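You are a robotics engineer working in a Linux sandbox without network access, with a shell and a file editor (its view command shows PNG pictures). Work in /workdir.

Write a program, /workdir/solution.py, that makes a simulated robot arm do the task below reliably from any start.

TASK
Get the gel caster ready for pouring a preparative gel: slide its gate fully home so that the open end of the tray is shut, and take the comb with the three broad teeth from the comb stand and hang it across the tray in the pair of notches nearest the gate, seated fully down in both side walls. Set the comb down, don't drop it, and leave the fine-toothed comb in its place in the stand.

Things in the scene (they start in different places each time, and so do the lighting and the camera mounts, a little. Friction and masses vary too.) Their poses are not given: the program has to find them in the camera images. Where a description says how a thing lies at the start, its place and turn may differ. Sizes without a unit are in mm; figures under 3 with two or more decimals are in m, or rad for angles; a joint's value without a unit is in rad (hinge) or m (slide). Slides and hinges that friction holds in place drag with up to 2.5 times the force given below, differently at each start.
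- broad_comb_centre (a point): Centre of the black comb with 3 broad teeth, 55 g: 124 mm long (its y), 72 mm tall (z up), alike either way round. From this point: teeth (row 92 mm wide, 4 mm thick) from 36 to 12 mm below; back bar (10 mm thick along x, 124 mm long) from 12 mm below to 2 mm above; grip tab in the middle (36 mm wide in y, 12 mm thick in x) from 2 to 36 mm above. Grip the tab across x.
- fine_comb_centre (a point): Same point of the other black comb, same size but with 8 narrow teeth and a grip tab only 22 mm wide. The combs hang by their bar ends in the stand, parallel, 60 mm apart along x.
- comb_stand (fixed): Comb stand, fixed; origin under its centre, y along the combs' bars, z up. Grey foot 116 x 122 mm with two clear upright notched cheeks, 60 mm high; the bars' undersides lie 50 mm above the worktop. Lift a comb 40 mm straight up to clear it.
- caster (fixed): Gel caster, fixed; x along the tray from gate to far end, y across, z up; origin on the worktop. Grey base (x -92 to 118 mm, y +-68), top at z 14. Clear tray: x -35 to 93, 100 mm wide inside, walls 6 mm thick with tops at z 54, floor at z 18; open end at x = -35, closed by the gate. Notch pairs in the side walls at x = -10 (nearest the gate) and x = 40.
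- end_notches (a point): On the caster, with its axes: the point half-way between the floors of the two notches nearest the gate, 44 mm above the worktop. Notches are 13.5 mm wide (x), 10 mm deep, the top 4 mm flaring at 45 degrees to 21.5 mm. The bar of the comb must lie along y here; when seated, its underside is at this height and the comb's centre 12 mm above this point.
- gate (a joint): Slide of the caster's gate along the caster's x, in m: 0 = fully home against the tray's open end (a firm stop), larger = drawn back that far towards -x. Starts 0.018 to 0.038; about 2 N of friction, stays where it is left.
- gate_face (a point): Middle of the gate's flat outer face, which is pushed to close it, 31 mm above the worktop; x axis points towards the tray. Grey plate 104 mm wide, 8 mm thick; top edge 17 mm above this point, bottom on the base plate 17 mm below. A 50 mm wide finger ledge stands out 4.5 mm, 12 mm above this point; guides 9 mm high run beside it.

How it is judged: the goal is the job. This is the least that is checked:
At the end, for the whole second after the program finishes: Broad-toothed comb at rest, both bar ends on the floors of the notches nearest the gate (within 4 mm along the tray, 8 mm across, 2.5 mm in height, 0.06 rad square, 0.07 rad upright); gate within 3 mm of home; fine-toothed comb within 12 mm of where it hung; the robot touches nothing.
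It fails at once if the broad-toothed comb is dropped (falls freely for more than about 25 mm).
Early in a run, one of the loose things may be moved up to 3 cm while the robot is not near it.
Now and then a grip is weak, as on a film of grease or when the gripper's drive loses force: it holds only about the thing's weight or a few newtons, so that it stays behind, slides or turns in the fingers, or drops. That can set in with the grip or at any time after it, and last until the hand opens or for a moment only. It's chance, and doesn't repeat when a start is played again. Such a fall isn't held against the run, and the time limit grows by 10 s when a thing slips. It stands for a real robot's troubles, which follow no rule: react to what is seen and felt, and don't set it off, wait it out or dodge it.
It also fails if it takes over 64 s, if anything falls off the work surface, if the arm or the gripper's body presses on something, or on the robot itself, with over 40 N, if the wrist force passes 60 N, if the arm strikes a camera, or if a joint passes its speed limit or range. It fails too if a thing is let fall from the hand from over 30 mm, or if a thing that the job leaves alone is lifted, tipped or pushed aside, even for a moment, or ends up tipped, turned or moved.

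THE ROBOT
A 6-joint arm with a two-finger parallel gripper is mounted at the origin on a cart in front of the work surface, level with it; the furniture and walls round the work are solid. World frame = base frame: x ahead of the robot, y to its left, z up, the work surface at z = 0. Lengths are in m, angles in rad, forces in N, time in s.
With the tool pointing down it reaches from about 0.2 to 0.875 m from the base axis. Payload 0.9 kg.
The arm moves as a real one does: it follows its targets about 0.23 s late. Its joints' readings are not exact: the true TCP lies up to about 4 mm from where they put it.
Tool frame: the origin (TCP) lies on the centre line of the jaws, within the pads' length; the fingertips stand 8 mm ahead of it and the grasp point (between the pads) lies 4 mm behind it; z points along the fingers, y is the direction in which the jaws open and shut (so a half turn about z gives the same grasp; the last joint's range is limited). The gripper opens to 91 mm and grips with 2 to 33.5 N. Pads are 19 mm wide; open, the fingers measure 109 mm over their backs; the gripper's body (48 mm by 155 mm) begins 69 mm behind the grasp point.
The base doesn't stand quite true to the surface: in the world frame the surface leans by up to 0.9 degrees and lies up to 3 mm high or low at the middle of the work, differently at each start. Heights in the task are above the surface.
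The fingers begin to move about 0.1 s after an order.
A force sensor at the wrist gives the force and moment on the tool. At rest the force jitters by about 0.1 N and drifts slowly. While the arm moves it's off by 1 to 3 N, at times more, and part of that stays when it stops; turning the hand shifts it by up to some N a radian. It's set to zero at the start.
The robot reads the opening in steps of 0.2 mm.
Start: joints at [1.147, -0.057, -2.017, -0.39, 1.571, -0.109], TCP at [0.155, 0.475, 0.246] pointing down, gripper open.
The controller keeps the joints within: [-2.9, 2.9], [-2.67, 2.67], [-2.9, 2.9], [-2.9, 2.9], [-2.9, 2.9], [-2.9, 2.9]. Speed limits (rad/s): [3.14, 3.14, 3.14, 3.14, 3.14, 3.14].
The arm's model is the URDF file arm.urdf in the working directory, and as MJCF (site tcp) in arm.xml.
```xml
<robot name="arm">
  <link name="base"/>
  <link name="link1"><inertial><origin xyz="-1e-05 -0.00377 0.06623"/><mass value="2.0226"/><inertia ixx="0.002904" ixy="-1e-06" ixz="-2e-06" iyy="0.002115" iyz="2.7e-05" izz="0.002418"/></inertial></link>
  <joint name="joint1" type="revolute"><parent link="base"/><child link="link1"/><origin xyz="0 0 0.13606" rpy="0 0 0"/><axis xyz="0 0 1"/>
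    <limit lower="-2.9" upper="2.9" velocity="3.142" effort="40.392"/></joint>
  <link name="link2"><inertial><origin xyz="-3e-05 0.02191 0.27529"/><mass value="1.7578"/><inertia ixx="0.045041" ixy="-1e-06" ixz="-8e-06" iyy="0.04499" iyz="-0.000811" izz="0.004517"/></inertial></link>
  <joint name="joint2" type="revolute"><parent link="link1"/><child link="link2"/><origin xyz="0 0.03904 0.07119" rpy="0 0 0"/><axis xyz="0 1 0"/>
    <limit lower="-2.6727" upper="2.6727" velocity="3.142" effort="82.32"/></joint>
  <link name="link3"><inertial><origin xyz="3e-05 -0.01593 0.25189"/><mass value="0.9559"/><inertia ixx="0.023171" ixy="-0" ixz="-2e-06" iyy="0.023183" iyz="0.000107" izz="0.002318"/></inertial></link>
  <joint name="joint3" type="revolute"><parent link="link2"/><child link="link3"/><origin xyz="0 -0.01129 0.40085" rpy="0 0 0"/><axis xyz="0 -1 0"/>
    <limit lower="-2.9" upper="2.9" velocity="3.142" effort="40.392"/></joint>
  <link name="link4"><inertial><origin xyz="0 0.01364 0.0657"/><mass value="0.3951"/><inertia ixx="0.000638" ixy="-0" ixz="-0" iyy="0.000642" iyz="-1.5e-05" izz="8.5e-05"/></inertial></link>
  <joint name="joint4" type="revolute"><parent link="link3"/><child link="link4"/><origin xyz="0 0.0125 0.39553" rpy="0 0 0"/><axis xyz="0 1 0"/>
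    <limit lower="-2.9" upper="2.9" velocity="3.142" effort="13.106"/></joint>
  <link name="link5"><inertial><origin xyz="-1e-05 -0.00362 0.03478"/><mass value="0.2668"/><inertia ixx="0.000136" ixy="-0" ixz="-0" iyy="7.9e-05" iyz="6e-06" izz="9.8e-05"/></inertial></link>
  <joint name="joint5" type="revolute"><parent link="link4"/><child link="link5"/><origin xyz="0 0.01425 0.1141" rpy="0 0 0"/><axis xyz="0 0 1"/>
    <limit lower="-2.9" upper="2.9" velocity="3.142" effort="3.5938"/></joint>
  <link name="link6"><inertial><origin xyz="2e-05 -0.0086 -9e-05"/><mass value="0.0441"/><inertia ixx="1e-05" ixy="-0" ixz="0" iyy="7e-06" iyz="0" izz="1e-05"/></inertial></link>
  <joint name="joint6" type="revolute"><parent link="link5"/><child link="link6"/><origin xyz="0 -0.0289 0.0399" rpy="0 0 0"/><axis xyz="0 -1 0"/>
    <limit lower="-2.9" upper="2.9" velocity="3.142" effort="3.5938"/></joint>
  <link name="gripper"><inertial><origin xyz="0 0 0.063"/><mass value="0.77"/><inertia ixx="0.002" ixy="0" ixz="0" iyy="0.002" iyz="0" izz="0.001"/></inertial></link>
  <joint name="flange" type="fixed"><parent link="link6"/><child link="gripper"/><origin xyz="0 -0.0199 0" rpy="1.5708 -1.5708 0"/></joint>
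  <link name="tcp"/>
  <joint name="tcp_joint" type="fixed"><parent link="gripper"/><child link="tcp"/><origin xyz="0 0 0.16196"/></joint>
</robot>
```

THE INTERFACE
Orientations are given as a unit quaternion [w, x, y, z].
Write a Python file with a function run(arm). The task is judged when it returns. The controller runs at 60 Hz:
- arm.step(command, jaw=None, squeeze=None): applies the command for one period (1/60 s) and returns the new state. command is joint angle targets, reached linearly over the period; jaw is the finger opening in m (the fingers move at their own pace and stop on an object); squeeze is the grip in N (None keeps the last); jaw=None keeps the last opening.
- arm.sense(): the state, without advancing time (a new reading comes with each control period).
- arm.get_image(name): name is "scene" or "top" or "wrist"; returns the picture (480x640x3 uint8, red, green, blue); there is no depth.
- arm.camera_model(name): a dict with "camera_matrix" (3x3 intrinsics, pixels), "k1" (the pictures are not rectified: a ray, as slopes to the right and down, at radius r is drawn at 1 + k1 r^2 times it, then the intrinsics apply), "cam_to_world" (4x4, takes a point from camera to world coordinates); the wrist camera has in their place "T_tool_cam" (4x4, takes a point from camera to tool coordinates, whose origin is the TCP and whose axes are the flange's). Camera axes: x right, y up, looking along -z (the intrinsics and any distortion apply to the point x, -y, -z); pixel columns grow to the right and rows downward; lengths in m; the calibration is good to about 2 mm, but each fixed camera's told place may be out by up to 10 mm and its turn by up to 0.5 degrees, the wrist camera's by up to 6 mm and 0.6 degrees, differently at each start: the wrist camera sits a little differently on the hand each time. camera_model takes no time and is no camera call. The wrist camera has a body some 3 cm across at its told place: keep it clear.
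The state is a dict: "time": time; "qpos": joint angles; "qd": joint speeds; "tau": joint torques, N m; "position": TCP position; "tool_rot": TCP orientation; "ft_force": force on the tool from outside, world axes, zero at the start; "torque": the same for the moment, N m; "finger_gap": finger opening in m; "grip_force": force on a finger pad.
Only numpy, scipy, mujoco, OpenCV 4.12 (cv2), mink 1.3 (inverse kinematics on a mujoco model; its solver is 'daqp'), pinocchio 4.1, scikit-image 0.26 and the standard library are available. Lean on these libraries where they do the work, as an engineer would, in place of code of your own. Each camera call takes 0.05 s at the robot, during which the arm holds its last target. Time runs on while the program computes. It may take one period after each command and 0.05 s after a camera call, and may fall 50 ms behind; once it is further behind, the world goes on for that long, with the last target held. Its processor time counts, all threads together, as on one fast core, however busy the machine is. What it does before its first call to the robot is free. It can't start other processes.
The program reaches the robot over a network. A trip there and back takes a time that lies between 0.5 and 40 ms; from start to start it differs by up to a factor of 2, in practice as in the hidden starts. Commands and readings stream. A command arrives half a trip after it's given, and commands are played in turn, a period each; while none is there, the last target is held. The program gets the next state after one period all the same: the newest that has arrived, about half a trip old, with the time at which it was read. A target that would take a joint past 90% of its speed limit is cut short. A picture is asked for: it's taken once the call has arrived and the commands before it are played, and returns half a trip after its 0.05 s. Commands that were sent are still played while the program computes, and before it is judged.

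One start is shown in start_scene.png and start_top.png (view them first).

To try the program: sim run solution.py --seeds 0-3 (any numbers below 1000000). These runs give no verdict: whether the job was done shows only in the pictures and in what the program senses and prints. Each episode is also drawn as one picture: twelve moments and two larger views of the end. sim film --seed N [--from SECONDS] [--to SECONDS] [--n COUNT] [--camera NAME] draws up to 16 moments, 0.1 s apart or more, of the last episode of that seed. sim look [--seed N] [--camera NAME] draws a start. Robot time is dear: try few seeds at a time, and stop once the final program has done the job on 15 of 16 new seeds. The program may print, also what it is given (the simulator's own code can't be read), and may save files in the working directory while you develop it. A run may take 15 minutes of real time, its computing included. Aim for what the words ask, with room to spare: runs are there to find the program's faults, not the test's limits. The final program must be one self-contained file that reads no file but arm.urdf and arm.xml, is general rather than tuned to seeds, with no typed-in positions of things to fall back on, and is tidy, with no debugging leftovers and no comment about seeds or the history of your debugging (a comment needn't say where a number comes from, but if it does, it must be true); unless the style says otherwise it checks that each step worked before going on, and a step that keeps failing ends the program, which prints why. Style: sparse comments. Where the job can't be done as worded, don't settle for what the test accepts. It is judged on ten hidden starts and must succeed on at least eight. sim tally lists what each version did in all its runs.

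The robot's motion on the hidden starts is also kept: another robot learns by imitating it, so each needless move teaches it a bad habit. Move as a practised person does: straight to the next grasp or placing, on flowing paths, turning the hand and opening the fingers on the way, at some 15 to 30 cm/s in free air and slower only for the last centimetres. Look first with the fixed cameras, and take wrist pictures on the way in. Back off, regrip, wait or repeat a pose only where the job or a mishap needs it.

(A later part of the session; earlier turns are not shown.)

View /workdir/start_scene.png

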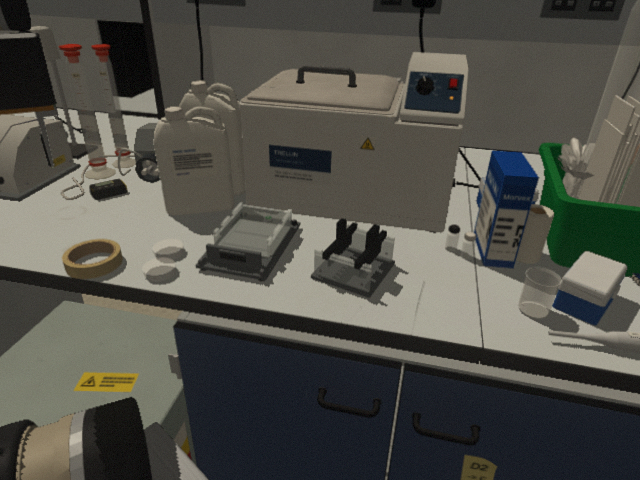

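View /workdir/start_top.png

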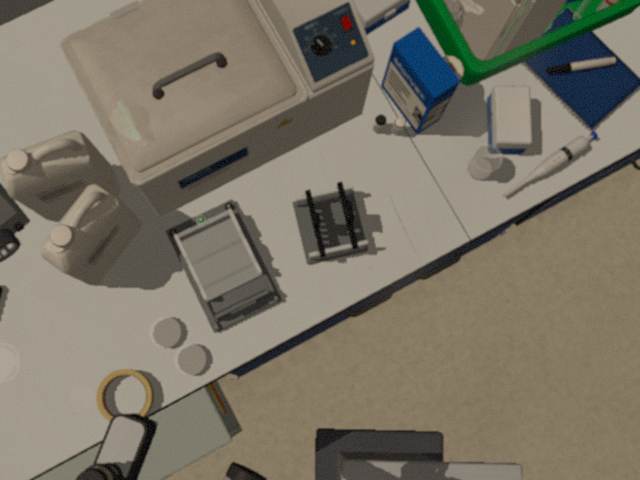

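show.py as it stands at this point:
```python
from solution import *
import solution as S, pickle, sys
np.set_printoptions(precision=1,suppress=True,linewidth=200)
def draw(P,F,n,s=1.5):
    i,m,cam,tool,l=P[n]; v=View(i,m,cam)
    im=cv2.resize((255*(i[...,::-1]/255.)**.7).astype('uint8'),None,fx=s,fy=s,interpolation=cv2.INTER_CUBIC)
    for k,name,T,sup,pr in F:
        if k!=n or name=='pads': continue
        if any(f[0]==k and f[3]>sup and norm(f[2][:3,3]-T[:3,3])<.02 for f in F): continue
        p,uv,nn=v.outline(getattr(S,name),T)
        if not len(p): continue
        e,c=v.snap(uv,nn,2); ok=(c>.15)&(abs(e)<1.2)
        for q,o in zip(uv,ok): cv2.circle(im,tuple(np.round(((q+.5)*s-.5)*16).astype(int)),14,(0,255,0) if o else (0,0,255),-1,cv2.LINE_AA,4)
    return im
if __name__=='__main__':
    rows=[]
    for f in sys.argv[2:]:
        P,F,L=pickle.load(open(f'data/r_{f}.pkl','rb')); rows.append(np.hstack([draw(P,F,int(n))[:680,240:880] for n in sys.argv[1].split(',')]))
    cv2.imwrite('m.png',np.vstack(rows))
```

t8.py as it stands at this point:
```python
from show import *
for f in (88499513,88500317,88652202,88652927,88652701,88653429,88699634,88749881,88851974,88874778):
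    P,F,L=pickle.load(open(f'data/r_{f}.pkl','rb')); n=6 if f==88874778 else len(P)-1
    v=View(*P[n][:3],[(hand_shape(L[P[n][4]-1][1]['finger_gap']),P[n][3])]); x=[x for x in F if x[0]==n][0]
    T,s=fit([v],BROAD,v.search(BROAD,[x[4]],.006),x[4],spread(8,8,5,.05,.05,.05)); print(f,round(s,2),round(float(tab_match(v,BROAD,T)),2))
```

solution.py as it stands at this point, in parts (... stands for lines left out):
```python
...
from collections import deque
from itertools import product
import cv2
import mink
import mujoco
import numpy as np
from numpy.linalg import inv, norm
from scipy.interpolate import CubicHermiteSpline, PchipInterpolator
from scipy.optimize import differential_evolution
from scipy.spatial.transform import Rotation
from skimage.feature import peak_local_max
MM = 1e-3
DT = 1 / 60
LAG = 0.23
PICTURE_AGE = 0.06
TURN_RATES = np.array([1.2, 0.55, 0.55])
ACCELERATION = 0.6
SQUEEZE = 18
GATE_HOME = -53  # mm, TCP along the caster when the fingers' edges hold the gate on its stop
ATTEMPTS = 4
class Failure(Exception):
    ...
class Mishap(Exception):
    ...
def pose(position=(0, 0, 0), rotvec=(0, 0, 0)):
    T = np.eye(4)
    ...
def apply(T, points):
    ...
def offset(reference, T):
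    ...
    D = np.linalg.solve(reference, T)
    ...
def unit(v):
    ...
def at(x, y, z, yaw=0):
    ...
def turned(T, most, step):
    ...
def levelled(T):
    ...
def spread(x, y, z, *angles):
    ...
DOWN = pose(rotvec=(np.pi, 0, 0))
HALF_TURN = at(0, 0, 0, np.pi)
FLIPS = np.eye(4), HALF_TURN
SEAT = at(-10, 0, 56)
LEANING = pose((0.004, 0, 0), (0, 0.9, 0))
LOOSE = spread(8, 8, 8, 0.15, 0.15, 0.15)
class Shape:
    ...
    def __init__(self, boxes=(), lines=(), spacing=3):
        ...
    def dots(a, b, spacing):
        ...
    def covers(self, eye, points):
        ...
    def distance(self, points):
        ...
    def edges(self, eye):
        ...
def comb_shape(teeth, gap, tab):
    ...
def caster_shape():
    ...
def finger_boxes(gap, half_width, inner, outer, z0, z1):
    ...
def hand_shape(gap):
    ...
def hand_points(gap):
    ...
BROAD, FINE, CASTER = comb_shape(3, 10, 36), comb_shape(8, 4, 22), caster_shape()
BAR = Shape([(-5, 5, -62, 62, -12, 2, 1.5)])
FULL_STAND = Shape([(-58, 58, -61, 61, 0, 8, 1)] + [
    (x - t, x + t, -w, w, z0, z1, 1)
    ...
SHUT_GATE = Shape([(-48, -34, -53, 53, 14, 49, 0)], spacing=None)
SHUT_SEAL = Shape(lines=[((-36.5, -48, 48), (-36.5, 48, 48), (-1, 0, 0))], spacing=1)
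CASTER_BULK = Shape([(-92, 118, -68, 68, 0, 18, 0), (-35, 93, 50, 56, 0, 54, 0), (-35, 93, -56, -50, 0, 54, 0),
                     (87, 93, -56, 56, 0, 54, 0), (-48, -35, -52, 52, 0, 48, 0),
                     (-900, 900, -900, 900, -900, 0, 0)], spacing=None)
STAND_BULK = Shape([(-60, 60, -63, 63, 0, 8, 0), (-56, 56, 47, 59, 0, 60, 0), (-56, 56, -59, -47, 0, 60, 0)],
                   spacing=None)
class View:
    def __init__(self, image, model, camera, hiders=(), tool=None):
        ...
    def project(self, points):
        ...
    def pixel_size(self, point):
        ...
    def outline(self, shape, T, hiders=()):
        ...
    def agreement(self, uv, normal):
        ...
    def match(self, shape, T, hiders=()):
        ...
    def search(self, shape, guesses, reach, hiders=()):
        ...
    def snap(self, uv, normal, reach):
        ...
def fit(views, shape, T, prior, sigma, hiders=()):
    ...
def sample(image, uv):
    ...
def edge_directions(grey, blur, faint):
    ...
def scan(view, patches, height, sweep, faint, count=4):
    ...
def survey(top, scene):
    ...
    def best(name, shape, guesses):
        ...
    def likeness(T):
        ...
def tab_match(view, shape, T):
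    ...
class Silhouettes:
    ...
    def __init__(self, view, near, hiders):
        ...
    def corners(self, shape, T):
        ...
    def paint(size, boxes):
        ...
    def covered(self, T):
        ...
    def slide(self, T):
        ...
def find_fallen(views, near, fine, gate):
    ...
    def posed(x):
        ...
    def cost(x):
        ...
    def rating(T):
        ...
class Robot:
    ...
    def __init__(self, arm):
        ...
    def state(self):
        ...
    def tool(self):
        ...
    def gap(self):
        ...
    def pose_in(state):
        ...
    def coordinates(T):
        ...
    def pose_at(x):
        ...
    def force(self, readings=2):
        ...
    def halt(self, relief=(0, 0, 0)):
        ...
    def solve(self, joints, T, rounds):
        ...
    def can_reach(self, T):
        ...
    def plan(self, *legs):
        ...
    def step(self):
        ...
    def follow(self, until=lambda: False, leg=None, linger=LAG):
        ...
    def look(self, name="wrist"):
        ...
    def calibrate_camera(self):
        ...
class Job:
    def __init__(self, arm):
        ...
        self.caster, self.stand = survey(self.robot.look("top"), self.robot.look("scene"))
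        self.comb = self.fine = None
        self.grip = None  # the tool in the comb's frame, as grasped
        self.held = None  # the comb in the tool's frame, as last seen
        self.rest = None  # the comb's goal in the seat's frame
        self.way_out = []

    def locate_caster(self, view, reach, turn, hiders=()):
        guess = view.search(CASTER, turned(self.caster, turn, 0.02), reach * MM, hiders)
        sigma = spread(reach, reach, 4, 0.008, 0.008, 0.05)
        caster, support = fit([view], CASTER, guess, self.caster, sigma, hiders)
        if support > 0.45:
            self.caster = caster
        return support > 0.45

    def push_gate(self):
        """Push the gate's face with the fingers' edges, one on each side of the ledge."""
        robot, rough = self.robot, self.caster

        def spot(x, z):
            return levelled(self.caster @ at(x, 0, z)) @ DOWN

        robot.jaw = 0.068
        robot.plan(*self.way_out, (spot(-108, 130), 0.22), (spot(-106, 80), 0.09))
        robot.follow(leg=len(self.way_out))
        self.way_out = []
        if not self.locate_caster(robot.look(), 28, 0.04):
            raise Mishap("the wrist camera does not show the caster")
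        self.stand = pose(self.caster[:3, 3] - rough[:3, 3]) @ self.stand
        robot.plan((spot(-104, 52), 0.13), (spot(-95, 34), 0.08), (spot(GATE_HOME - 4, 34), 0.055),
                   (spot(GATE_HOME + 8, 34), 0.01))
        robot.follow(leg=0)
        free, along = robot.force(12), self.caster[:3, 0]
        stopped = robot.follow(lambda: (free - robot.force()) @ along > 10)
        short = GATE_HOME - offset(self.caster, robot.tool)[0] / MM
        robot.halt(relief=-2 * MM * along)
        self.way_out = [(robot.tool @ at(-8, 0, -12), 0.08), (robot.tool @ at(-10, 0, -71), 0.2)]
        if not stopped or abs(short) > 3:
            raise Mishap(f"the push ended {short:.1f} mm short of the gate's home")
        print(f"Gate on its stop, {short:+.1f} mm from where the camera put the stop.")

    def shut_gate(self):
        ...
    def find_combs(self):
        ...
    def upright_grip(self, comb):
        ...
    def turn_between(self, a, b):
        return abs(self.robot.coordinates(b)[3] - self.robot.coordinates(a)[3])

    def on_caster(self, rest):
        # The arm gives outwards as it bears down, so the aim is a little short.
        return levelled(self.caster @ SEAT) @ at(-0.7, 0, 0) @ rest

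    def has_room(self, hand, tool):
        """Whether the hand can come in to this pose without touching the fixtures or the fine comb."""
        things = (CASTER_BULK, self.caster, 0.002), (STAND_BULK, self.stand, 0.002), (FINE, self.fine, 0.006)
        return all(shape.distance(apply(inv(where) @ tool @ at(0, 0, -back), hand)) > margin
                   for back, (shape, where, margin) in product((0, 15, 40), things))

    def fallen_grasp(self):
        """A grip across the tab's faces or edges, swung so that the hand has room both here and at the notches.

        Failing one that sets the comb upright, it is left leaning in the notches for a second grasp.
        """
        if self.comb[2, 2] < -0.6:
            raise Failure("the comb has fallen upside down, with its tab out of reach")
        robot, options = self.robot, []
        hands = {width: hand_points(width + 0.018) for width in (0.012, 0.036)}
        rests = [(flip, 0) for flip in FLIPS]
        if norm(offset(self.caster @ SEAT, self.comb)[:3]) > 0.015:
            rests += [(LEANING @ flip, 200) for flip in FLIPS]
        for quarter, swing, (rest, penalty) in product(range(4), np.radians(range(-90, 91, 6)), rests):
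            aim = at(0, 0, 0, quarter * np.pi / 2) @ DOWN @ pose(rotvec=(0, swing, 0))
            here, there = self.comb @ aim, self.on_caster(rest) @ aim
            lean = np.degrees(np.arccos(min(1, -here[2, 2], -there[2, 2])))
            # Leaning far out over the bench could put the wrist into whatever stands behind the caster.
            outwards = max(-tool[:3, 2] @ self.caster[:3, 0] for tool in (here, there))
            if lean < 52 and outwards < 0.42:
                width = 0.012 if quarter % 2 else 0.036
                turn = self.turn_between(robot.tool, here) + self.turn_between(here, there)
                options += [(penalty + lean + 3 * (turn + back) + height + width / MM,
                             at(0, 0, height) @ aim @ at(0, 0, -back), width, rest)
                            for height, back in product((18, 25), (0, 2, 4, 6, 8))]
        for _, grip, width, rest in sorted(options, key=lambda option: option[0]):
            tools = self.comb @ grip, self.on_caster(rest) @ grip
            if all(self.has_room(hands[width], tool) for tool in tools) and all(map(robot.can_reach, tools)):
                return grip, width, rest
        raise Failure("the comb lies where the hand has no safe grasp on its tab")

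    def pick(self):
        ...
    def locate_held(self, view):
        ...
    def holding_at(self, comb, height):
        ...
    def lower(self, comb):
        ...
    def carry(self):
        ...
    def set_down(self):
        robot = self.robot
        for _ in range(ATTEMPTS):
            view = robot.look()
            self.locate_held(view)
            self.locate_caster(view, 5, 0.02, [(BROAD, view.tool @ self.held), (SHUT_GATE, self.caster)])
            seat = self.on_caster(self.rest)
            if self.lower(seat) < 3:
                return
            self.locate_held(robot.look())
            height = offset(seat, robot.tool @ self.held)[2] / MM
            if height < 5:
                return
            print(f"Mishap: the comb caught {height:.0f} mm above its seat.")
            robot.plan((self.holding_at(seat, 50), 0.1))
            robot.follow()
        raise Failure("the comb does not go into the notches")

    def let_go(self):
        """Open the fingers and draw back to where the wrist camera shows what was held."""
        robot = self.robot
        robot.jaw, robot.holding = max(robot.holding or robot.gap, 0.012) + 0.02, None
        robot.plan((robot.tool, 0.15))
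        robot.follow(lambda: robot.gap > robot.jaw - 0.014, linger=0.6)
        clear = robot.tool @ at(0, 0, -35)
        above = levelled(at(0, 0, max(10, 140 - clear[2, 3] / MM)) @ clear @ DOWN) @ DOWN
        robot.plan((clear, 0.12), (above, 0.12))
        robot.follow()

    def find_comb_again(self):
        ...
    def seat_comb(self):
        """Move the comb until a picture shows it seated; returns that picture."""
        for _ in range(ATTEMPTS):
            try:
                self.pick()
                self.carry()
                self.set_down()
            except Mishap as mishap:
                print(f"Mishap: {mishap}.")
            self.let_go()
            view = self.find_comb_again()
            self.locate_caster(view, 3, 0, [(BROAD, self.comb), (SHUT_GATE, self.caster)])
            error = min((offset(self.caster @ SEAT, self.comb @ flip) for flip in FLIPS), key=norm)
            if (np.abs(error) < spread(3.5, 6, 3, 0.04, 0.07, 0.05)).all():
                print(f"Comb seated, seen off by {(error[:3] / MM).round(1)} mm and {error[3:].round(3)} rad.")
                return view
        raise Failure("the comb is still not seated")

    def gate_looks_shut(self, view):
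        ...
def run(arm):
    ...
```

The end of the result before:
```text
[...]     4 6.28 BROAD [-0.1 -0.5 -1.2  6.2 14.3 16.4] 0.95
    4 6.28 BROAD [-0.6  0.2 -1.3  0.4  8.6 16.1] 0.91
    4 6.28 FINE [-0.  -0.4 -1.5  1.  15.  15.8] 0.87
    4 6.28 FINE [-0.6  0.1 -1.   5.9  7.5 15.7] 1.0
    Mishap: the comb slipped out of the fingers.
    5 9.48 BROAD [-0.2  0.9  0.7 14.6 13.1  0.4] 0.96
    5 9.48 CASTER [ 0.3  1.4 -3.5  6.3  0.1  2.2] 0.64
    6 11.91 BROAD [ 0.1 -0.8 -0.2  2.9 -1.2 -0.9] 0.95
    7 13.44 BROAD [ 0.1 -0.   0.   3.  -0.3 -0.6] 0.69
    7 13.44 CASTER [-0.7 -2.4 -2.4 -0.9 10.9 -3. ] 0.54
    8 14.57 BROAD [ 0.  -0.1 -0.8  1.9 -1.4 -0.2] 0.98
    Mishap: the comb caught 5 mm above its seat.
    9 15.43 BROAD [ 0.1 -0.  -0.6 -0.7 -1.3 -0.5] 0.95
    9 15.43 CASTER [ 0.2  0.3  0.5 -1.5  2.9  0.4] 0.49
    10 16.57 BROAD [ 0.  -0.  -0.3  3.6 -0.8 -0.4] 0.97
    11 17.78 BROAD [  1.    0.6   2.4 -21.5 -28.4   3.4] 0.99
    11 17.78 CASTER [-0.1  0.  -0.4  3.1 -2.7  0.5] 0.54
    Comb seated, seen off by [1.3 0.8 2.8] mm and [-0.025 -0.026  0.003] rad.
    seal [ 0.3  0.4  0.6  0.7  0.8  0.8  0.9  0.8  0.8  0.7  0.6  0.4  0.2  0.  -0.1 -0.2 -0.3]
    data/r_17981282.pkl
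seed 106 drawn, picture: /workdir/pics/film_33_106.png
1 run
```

```bash
cd /workdir; python - <<'E'
from show import *
P,F,L=pickle.load(open('data/r_17981282.pkl','rb'))
cv2.imwrite('m.png',np.vstack([np.hstack([draw(P,F,n,2.5)[200:950,300:1270] for n in (7,11)]),np.hstack([draw(P,[],7,2.5)[200:950,300:1270],draw(P,F,3,2.5)[:750,400:1370]])]))
E
```

View /workdir/m.png

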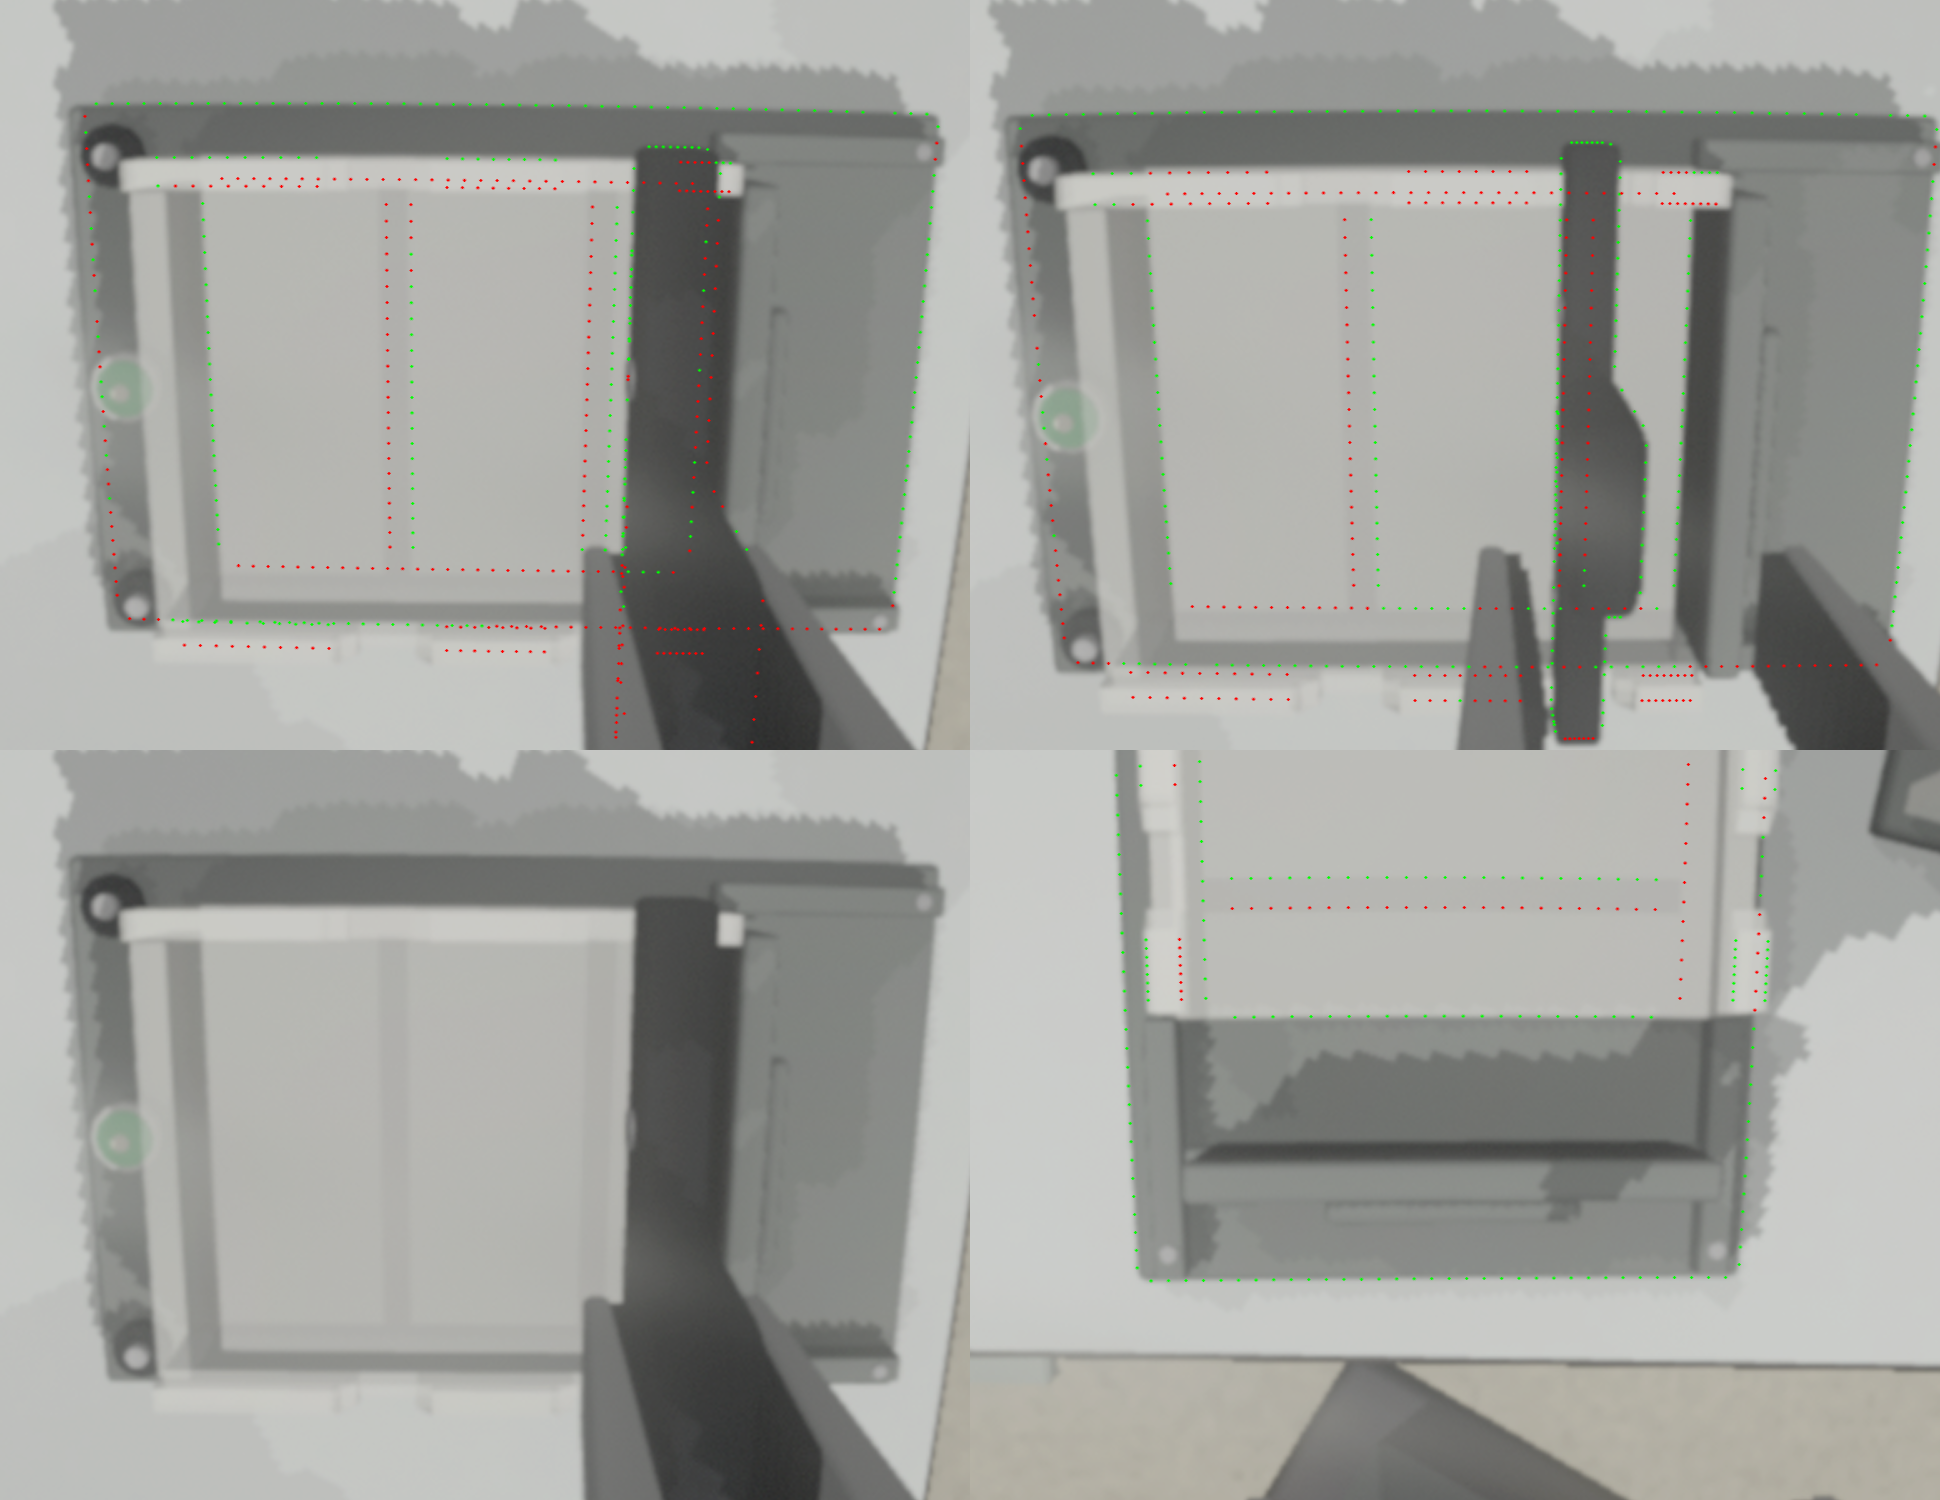

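```bash
cd /workdir; python - <<'E'
s=open('solution.py').read()
def rep(a,b):
    global s
    assert a in s,a
    s=s.replace(a,b)
a=s.index("    def locate_caster("); b=s.index("    def push_gate(")
s=s[:a]+'''    def locate_caster(self, view, reach, turn, sigma, hiders=()):
        guess = view.search(CASTER, turned(self.caster, turn, 0.02), reach, hiders)
        caster, support = fit([view], CASTER, guess, self.caster, sigma, hiders)
        if support > 0.45:
            self.caster = caster
        return support > 0.45

    def refine_caster(self, view, comb):
        hiders = (BROAD, comb), (SHUT_GATE, self.caster)
        self.locate_caster(view, 0.005, 0, spread(3, 3, 0.6, 0.004, 0.004, 0.02), hiders)

'''+s[b:]
rep("robot.look(), 28, 0.04)","robot.look(), 0.028, 0.04, spread(28, 28, 4, 0.008, 0.008, 0.05))")
rep("self.locate_caster(view, 5, 0.02, [(BROAD, view.tool @ self.held), (SHUT_GATE, self.caster)])","self.refine_caster(view, view.tool @ self.held)")
rep("            self.locate_caster(view, 3, 0, [(BROAD, self.comb), (SHUT_GATE, self.caster)])\n","            if self.at_notches():\n                self.refine_caster(view, self.comb)\n")
rep("if norm(offset(self.caster @ SEAT, self.comb)[:3]) > 0.015:","if not self.at_notches():")
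rep("    def has_room(","    def at_notches(self):\n        return norm(offset(self.caster @ SEAT, self.comb)[:3]) < 0.015\n\n    def has_room(")
rep("0.012) + 0.02, None","0.012) + 0.026, None"); rep("robot.jaw - 0.014","robot.jaw - 0.02")
open('solution.py','w').write(s)
E
cat > t10.py <<'E'
from show import *
for f,n in ((88499513,5),(88500317,5),(88652202,6),(88652927,6),(88652701,6),(88653429,6),(88699634,8),(88851974,8),(16660756,6),(17635453,8),(17981282,7)):
    P,F,L=pickle.load(open(f'data/r_{f}.pkl','rb')); j=Job.__new__(Job); c=j.caster=[x for x in F if x[0]==3][0][2]; print(f,end=' ')
    for k in (n,len(P)-1):
        v=View(*P[k][:3],[(hand_shape(L[P[k][4]-1][1]['finger_gap']),P[k][3])],P[k][3]); comb=[x for x in F if x[0]==k and x[1]=='BROAD'][-1][2]
        j.refine_caster(v,comb); print(offset(c@SEAT,j.caster@SEAT)[:3]*1000,end=' | ')
    print(offset(j.caster@SEAT,comb)*1000)
E
python t10.py; sim run solution.py --seeds 106
```

```text
88499513 [ 0.1 -0.5 -0.6] | [ 0.1 -0.5 -1.3] | [  1.3  -0.9   0.4 -32.1   9.9   7.8]
88500317 [ 1.2 -0.2  0.1] | [ 1.2 -0.4 -0.2] | [  1.3  -0.    0.5  30.2 -14.9   1.5]
88652202 [ 0.8 -2.   0. ] | [ 1.1 -2.  -0.5] | [ 0.9 -0.2 -1.5 -3.3 -6.6  2.3]
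88652927 [ 0.3 -0.1 -0. ] | [ 0.5 -0.3 -0.5] | [ 1.4 -0.2 -0.2 -7.3  1.5  5.5]
88652701 [ 0.8 -0.   0.2] | [ 0.8 -0.   0. ] | [ 1.9  0.6 -0.3  5.  -4.8  2.1]
88653429 [ 0.8 -0.1  0.2] | [ 0.9 -0.3 -0.6] | [ 1.3 -0.  -0.9  0.8  2.5  5.8]
88699634 [0.8 0.3 0.5] | [0.7 0.1 0.1] | [-0.9  0.8 -1.   3.4 -5.4  9.2]
88851974 [ 0.6 -0.7 -0.5] | [ 0.8 -0.9 -0.8] | [ 0.7 -0.1 -1.1 -4.4 -2.1  8.1]
16660756 [-1.1 -0.7 -0.4] | [-1.2 -0.4 -1.1] | [ 0.7 -0.4 -0.8 -6.1  5.5  4.4]
17635453 [ 0.1 -0.6  0.1] | [ 0.5 -0.6 -0.6] | [ 0.   0.2 -0.4 -1.5  5.6 -0.6]
17981282 [ 1.2 -0.9  0.1] | [ 1.3 -0.8 -0.4] | [  0.3   0.5  -2.5 -18.9 -11.9   3.5]
seed 106: ran (13.71 s, 0.47 s of it while the program computed)
  peaks (forces smoothed over 0.04 s; joint_speed as a share of its limit): {'wrist_N': 21.89, 'joint_speed': 0.63}
  printed:
    Gate on its stop, +0.3 mm from where the camera put the stop.
    Comb seated, seen off by [ 0.6 -0.1 -0.6] mm and [ 0.001 -0.01   0.002] rad.
seed 106 drawn, picture: /workdir/pics/film_34_106.png
1 run
```

```bash
cd /workdir; md5sum solution.py; sim run solution.py --seeds 200-203; sim run solution.py --seeds 204-207
```

```text
2d93b25cfcbe4dbe4f5b64c13f480a65  solution.py
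seed 200: ran (16.05 s, 0.48 s of it while the program computed)
  peaks (forces smoothed over 0.04 s; joint_speed as a share of its limit): {'wrist_N': 21.43, 'joint_speed': 0.45}
  printed:
    Gate on its stop, +0.6 mm from where the camera put the stop.
    Comb seated, seen off by [ 0.8 -0.2 -0.5] mm and [ 0.008 -0.002  0.008] rad.
seed 201: ran (14.58 s, 0.48 s of it while the program computed)
  peaks (forces smoothed over 0.04 s; joint_speed as a share of its limit): {'wrist_N': 22.47, 'joint_speed': 0.33}
  printed:
    Gate on its stop, +0.5 mm from where the camera put the stop.
    Comb seated, seen off by [ 0.2  0.1 -1.4] mm and [ 0.001 -0.002  0.004] rad.
seed 202: ran (18.29 s, 0.47 s of it while the program computed)
  peaks (forces smoothed over 0.04 s; joint_speed as a share of its limit): {'wrist_N': 21.4, 'joint_speed': 0.4}
  printed:
    Gate on its stop, -0.2 mm from where the camera put the stop.
    Mishap: the comb slipped out of the fingers.
    Comb seated, seen off by [ 0.2 -0.1 -1.5] mm and [-0.005 -0.002  0.009] rad.
seed 203: ran (14.71 s, 0.47 s of it while the program computed)
  peaks (forces smoothed over 0.04 s; joint_speed as a share of its limit): {'wrist_N': 21.09, 'joint_speed': 0.66}
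  printed:
    Gate on its stop, +0.6 mm from where the camera put the stop.
    Comb seated, seen off by [ 1.   0.1 -0.3] mm and [0.    0.004 0.001] rad.
seed 200 drawn, picture: /workdir/pics/film_38_200.png
seed 201 drawn, picture: /workdir/pics/film_38_201.png
seed 202 drawn, picture: /workdir/pics/film_38_202.png
seed 203 drawn, picture: /workdir/pics/film_38_203.png
4 run
seed 204: ran (14.66 s, 0.48 s of it while the program computed)
  peaks (forces smoothed over 0.04 s; joint_speed as a share of its limit): {'wrist_N': 20.21, 'joint_speed': 0.63}
  printed:
    Gate on its stop, -0.7 mm from where the camera put the stop.
    Comb seated, seen off by [ 0.5 -0.6 -0.9] mm and [0.001 0.002 0.005] rad.
seed 205: ran (15.37 s, 0.57 s of it while the program computed)
  peaks (forces smoothed over 0.04 s; joint_speed as a share of its limit): {'wrist_N': 23.58, 'joint_speed': 0.29}
  printed:
    Gate on its stop, +0.1 mm from where the camera put the stop.
    Comb seated, seen off by [ 0.4  0.1 -0.4] mm and [-0.008 -0.003  0.006] rad.
seed 206: ran (15.0 s, 0.58 s of it while the program computed)
  peaks (forces smoothed over 0.04 s; joint_speed as a share of its limit): {'wrist_N': 21.08, 'joint_speed': 0.58}
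  printed:
    Gate on its stop, +0.2 mm from where the camera put the stop.
    Comb seated, seen off by [ 1.3 -0.5 -0.5] mm and [0.004 0.004 0.005] rad.
seed 207: ran (14.53 s, 0.51 s of it while the program computed)
  peaks (forces smoothed over 0.04 s; joint_speed as a share of its limit): {'wrist_N': 19.56, 'joint_speed': 0.45}
  printed:
    Gate on its stop, +0.2 mm from where the camera put the stop.
    Comb seated, seen off by [ 0.7 -0.9 -0.8] mm and [-0.003  0.001  0.001] rad.
seed 204 drawn, picture: /workdir/pics/film_42_204.png
seed 205 drawn, picture: /workdir/pics/film_42_205.png
seed 206 drawn, picture: /workdir/pics/film_42_206.png
seed 207 drawn, picture: /workdir/pics/film_42_207.png
4 run
```

```bash
cd /workdir; sim run solution.py --seeds 208-211; sim run solution.py --seeds 212-215; python - <<'E'
import cv2,glob,numpy as np
T=[]
for s in range(200,216):
    i=cv2.imread(glob.glob(f'pics/film_*_{s}.png')[0])[675:]
    t=np.hstack([cv2.resize(i[90:360,110:510],(356,240),interpolation=cv2.INTER_AREA),i[95:335,760:1060]]); cv2.putText(t,str(s),(4,18),0,.6,(0,0,255),2); T.append(t)
T+=[T[0]*0]*2
cv2.imwrite('m.png',np.vstack([np.hstack(T[k:k+3]) for k in range(0,18,3)]))
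E
```

View /workdir/m.png

```text
seed 208: ran (14.11 s, 0.51 s of it while the program computed)
  peaks (forces smoothed over 0.04 s; joint_speed as a share of its limit): {'wrist_N': 20.07, 'joint_speed': 0.6}
  printed:
    Gate on its stop, +0.4 mm from where the camera put the stop.
    Comb seated, seen off by [ 1.6  0.1 -0.2] mm and [-0.001  0.002 -0.   ] rad.
seed 209: ran (15.2 s, 0.53 s of it while the program computed)
  peaks (forces smoothed over 0.04 s; joint_speed as a share of its limit): {'wrist_N': 21.62, 'joint_speed': 0.25}
  printed:
    Gate on its stop, +0.3 mm from where the camera put the stop.
    Comb seated, seen off by [-0.2  0.3  0.1] mm and [0.005 0.006 0.005] rad.
seed 210: ran (13.92 s, 0.51 s of it while the program computed)
  peaks (forces smoothed over 0.04 s; joint_speed as a share of its limit): {'wrist_N': 22.34, 'joint_speed': 0.4}
  printed:
    Gate on its stop, +0.7 mm from where the camera put the stop.
    Comb seated, seen off by [ 1.1  1.3 -0.5] mm and [0.004 0.003 0.003] rad.
seed 211: ran (15.25 s, 0.47 s of it while the program computed)
  peaks (forces smoothed over 0.04 s; joint_speed as a share of its limit): {'wrist_N': 19.38, 'joint_speed': 0.33}
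  printed:
    Gate on its stop, -0.1 mm from where the camera put the stop.
    Comb seated, seen off by [ 0.2 -0.4 -0.6] mm and [-0.007 -0.003  0.001] rad.
seed 208 drawn, picture: /workdir/pics/film_46_208.png
seed 209 drawn, picture: /workdir/pics/film_46_209.png
seed 210 drawn, picture: /workdir/pics/film_46_210.png
seed 211 drawn, picture: /workdir/pics/film_46_211.png
4 run
seed 212: ran (14.62 s, 0.49 s of it while the program computed)
  peaks (forces smoothed over 0.04 s; joint_speed as a share of its limit): {'wrist_N': 21.57, 'joint_speed': 0.51}
  printed:
    Gate on its stop, -1.0 mm from where the camera put the stop.
    Comb seated, seen off by [ 0.3  1.1 -1.2] mm and [-0.008 -0.008  0.004] rad.
seed 213: ran (14.49 s, 0.47 s of it while the program computed)
  peaks (forces smoothed over 0.04 s; joint_speed as a share of its limit): {'wrist_N': 23.37, 'joint_speed': 0.4}
  printed:
    Gate on its stop, +0.9 mm from where the camera put the stop.
    Comb seated, seen off by [ 0.9  0.5 -0.6] mm and [ 0.001  0.001 -0.   ] rad.
seed 214: ran (14.97 s, 0.48 s of it while the program computed)
  peaks (forces smoothed over 0.04 s; joint_speed as a share of its limit): {'wrist_N': 19.44, 'joint_speed': 0.33}
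  printed:
    Gate on its stop, -0.1 mm from where the camera put the stop.
    Comb seated, seen off by [-0.   0.3 -0.9] mm and [ 0.001 -0.007  0.006] rad.
seed 215: ran (15.32 s, 0.53 s of it while the program computed)
  peaks (forces smoothed over 0.04 s; joint_speed as a share of its limit): {'wrist_N': 19.6, 'joint_speed': 0.3}
  printed:
    Gate on its stop, -1.0 mm from where the camera put the stop.
    Comb seated, seen off by [ 0.5  0.1 -0.8] mm and [-0.007  0.004  0.005] rad.
seed 212 drawn, picture: /workdir/pics/film_50_212.png
seed 213 drawn, picture: /workdir/pics/film_50_213.png
seed 214 drawn, picture: /workdir/pics/film_50_214.png
seed 215 drawn, picture: /workdir/pics/film_50_215.png
4 run
```

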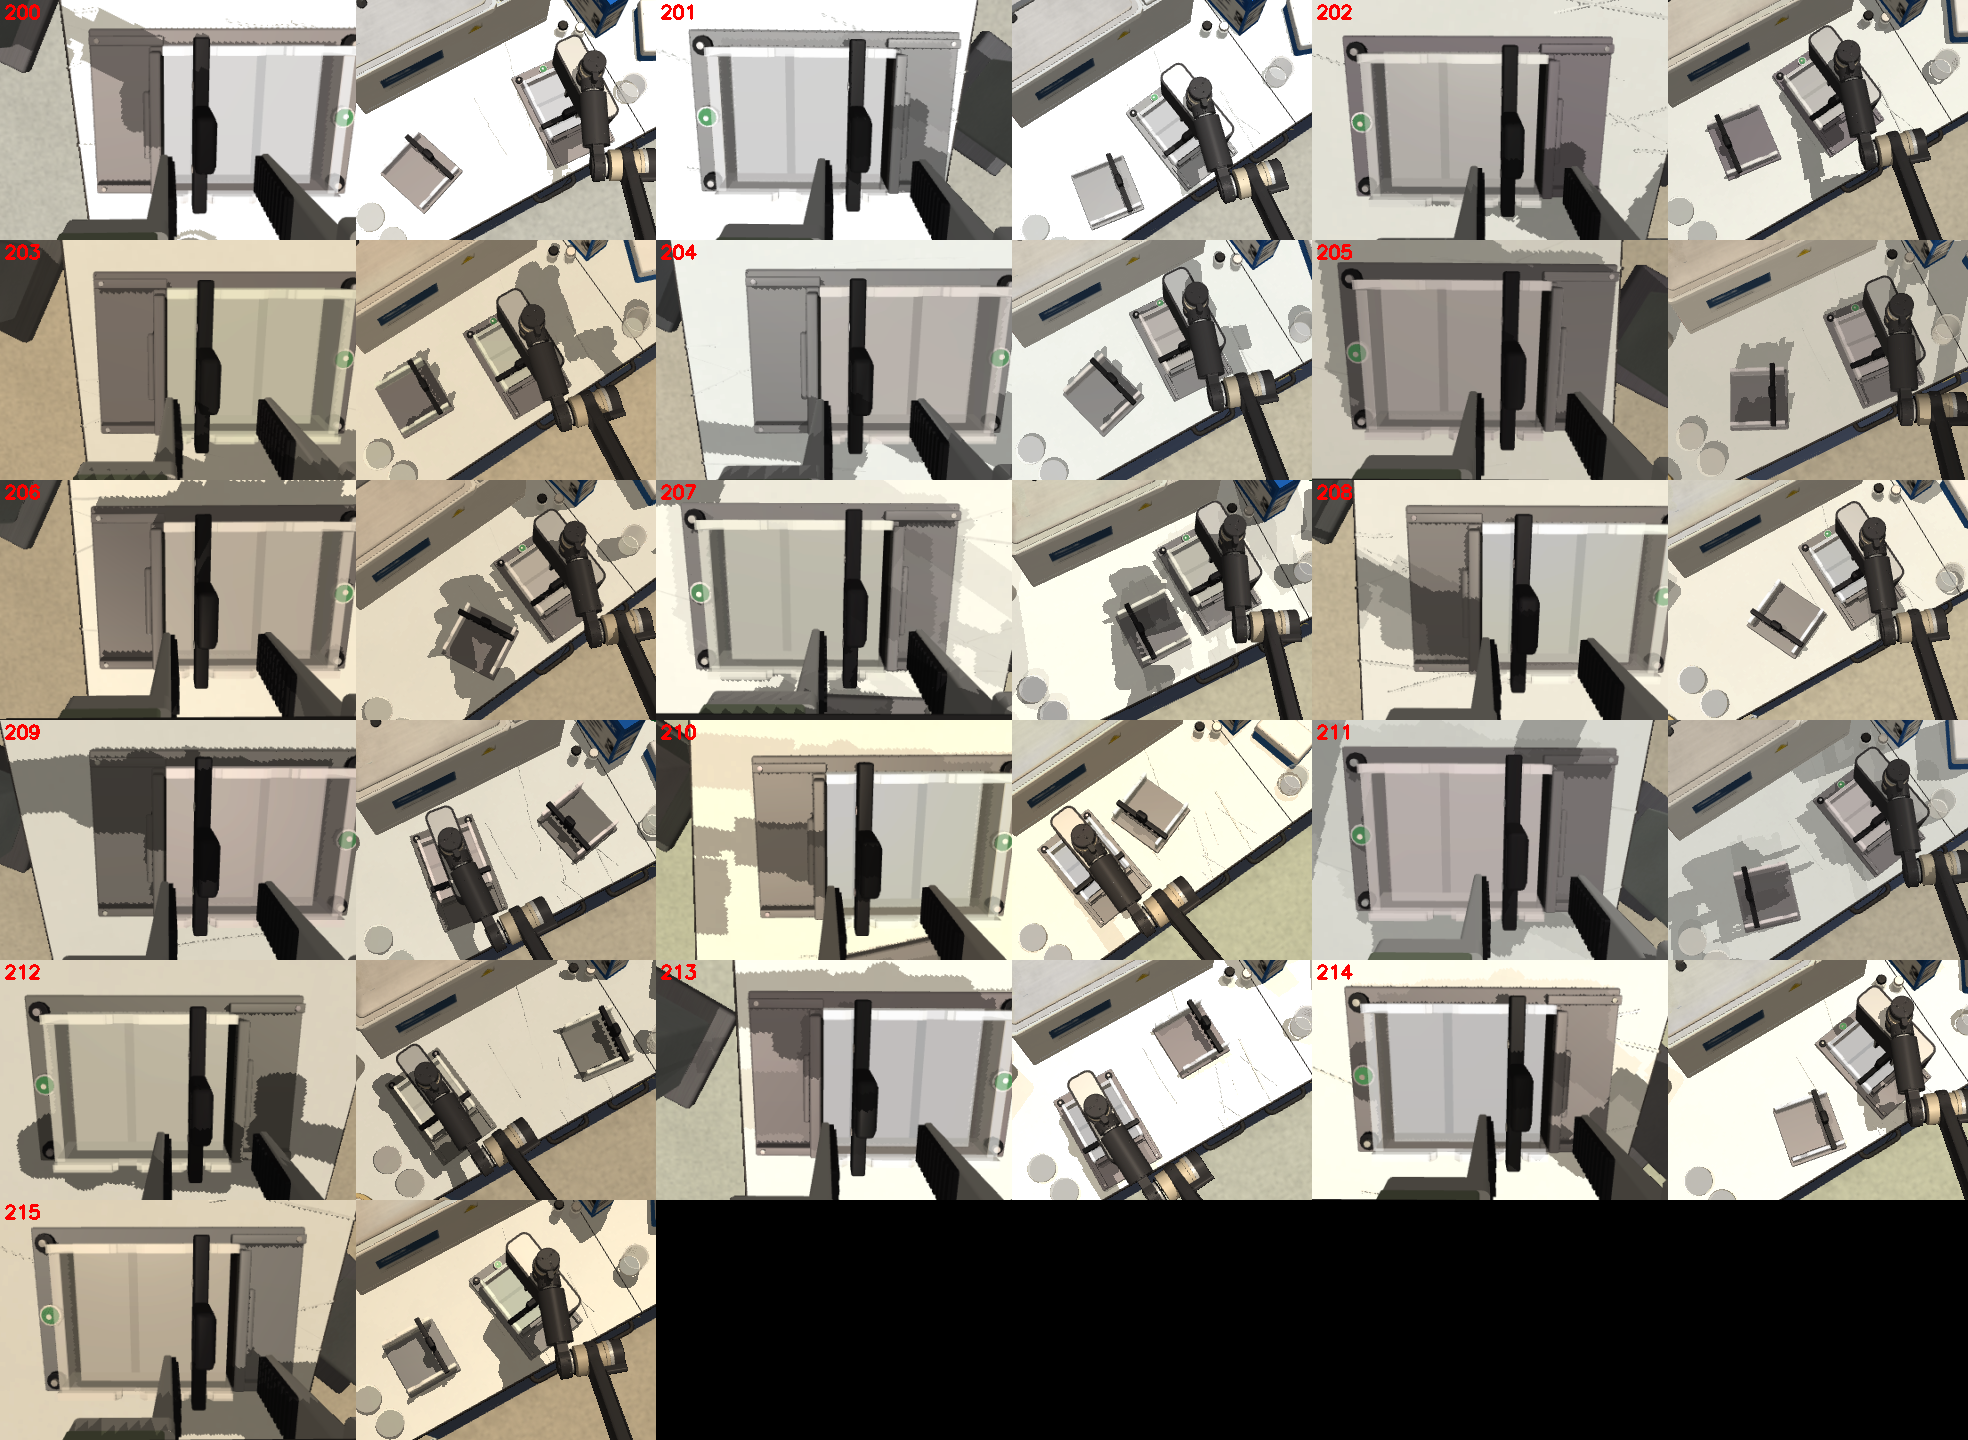

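```bash
cd /workdir; md5sum solution.py; grep -n -i -E 'seed|debug|pickle|open\(' solution.py; sim tally | tail -30; cp "$(sim film --seed 202 --from 8 --to 11.5 --n 12 --camera wrist | sed 's/.*picture: //')" m.png
```

View /workdir/m.png

```text
2d93b25cfcbe4dbe4f5b64c13f480a65  solution.py
403:        T = posed(differential_evolution(cost, bounds, init=start, maxiter=30, polish=False, seed=rng).x)
versions 1-8: 15 runs
version 9, dev.py: 1 runs, on seeds 10; peak wrist force 21 N, highest fall 16 mm, largest shift of a thing to be left alone 0 mm
version 10, dev.py: 1 runs, on seeds 11; peak wrist force 21 N, highest fall 65 mm, largest shift of a thing to be left alone 0 mm
version 11, dev.py: 1 runs, on seeds 12; peak wrist force 22 N, highest fall 41 mm, largest shift of a thing to be left alone 0 mm
version 12, dev.py: 1 runs, on seeds 13; peak wrist force 23 N, highest fall 5 mm, largest shift of a thing to be left alone 0 mm
version 13, dev.py: 1 runs, on seeds 14; peak wrist force 22 N, highest fall 4 mm, largest shift of a thing to be left alone 0 mm
version 14, dev.py: 1 runs, on seeds 15; peak wrist force 22 N, highest fall 72 mm, largest shift of a thing to be left alone 0 mm
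version 15, dev.py: 1 runs, on seeds 15; peak wrist force 22 N, highest fall 797 mm, largest shift of a thing to be left alone 0 mm
version 16, dev.py: 1 runs, on seeds 15; peak wrist force 22 N, highest fall 0 mm, largest shift of a thing to be left alone 0 mm
version 17, dev.py: 1 runs, on seeds 14; peak wrist force 22 N, highest fall 4 mm, largest shift of a thing to be left alone 0 mm
version 18, solution.py: 8 runs, on seeds 100-107; peak wrist force 22 N, highest fall 0 mm, largest shift of a thing to be left alone 0 mm
version 19, dev.py: 1 runs, on seeds 106; peak wrist force 22 N, highest fall 0 mm, largest shift of a thing to be left alone 0 mm
version 20, solution.py as it stands: 17 runs, on seeds 106,200-215; peak wrist force 24 N, highest fall 0 mm, largest shift of a thing to be left alone 0 mm
```

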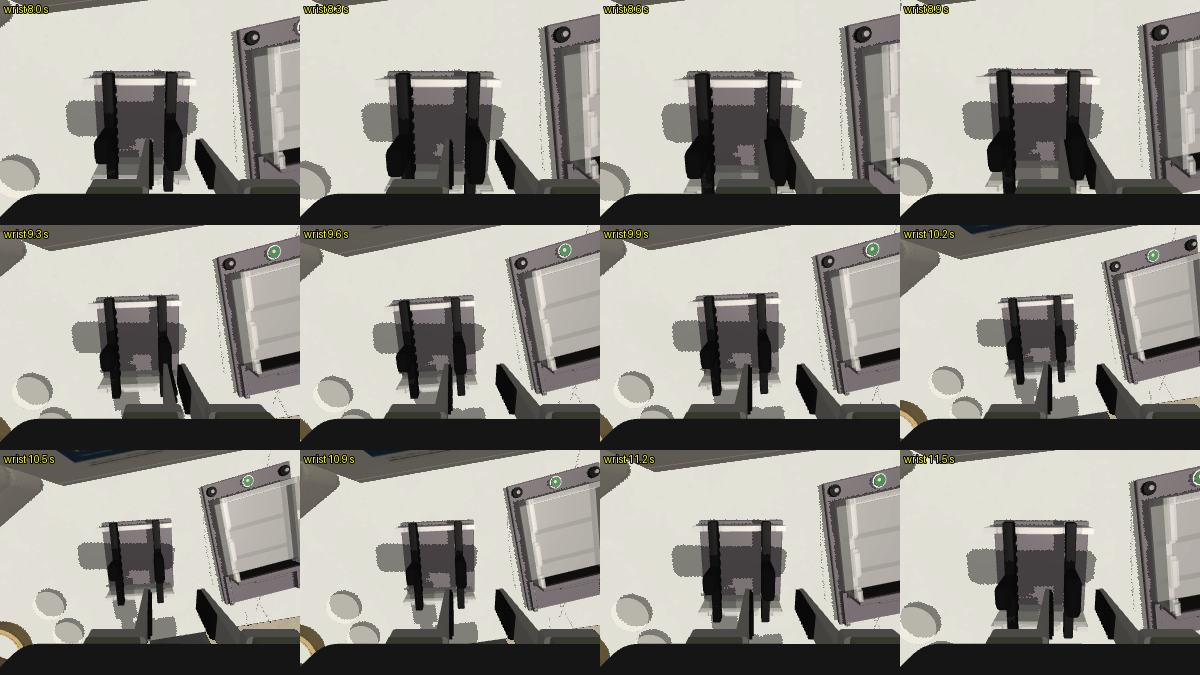

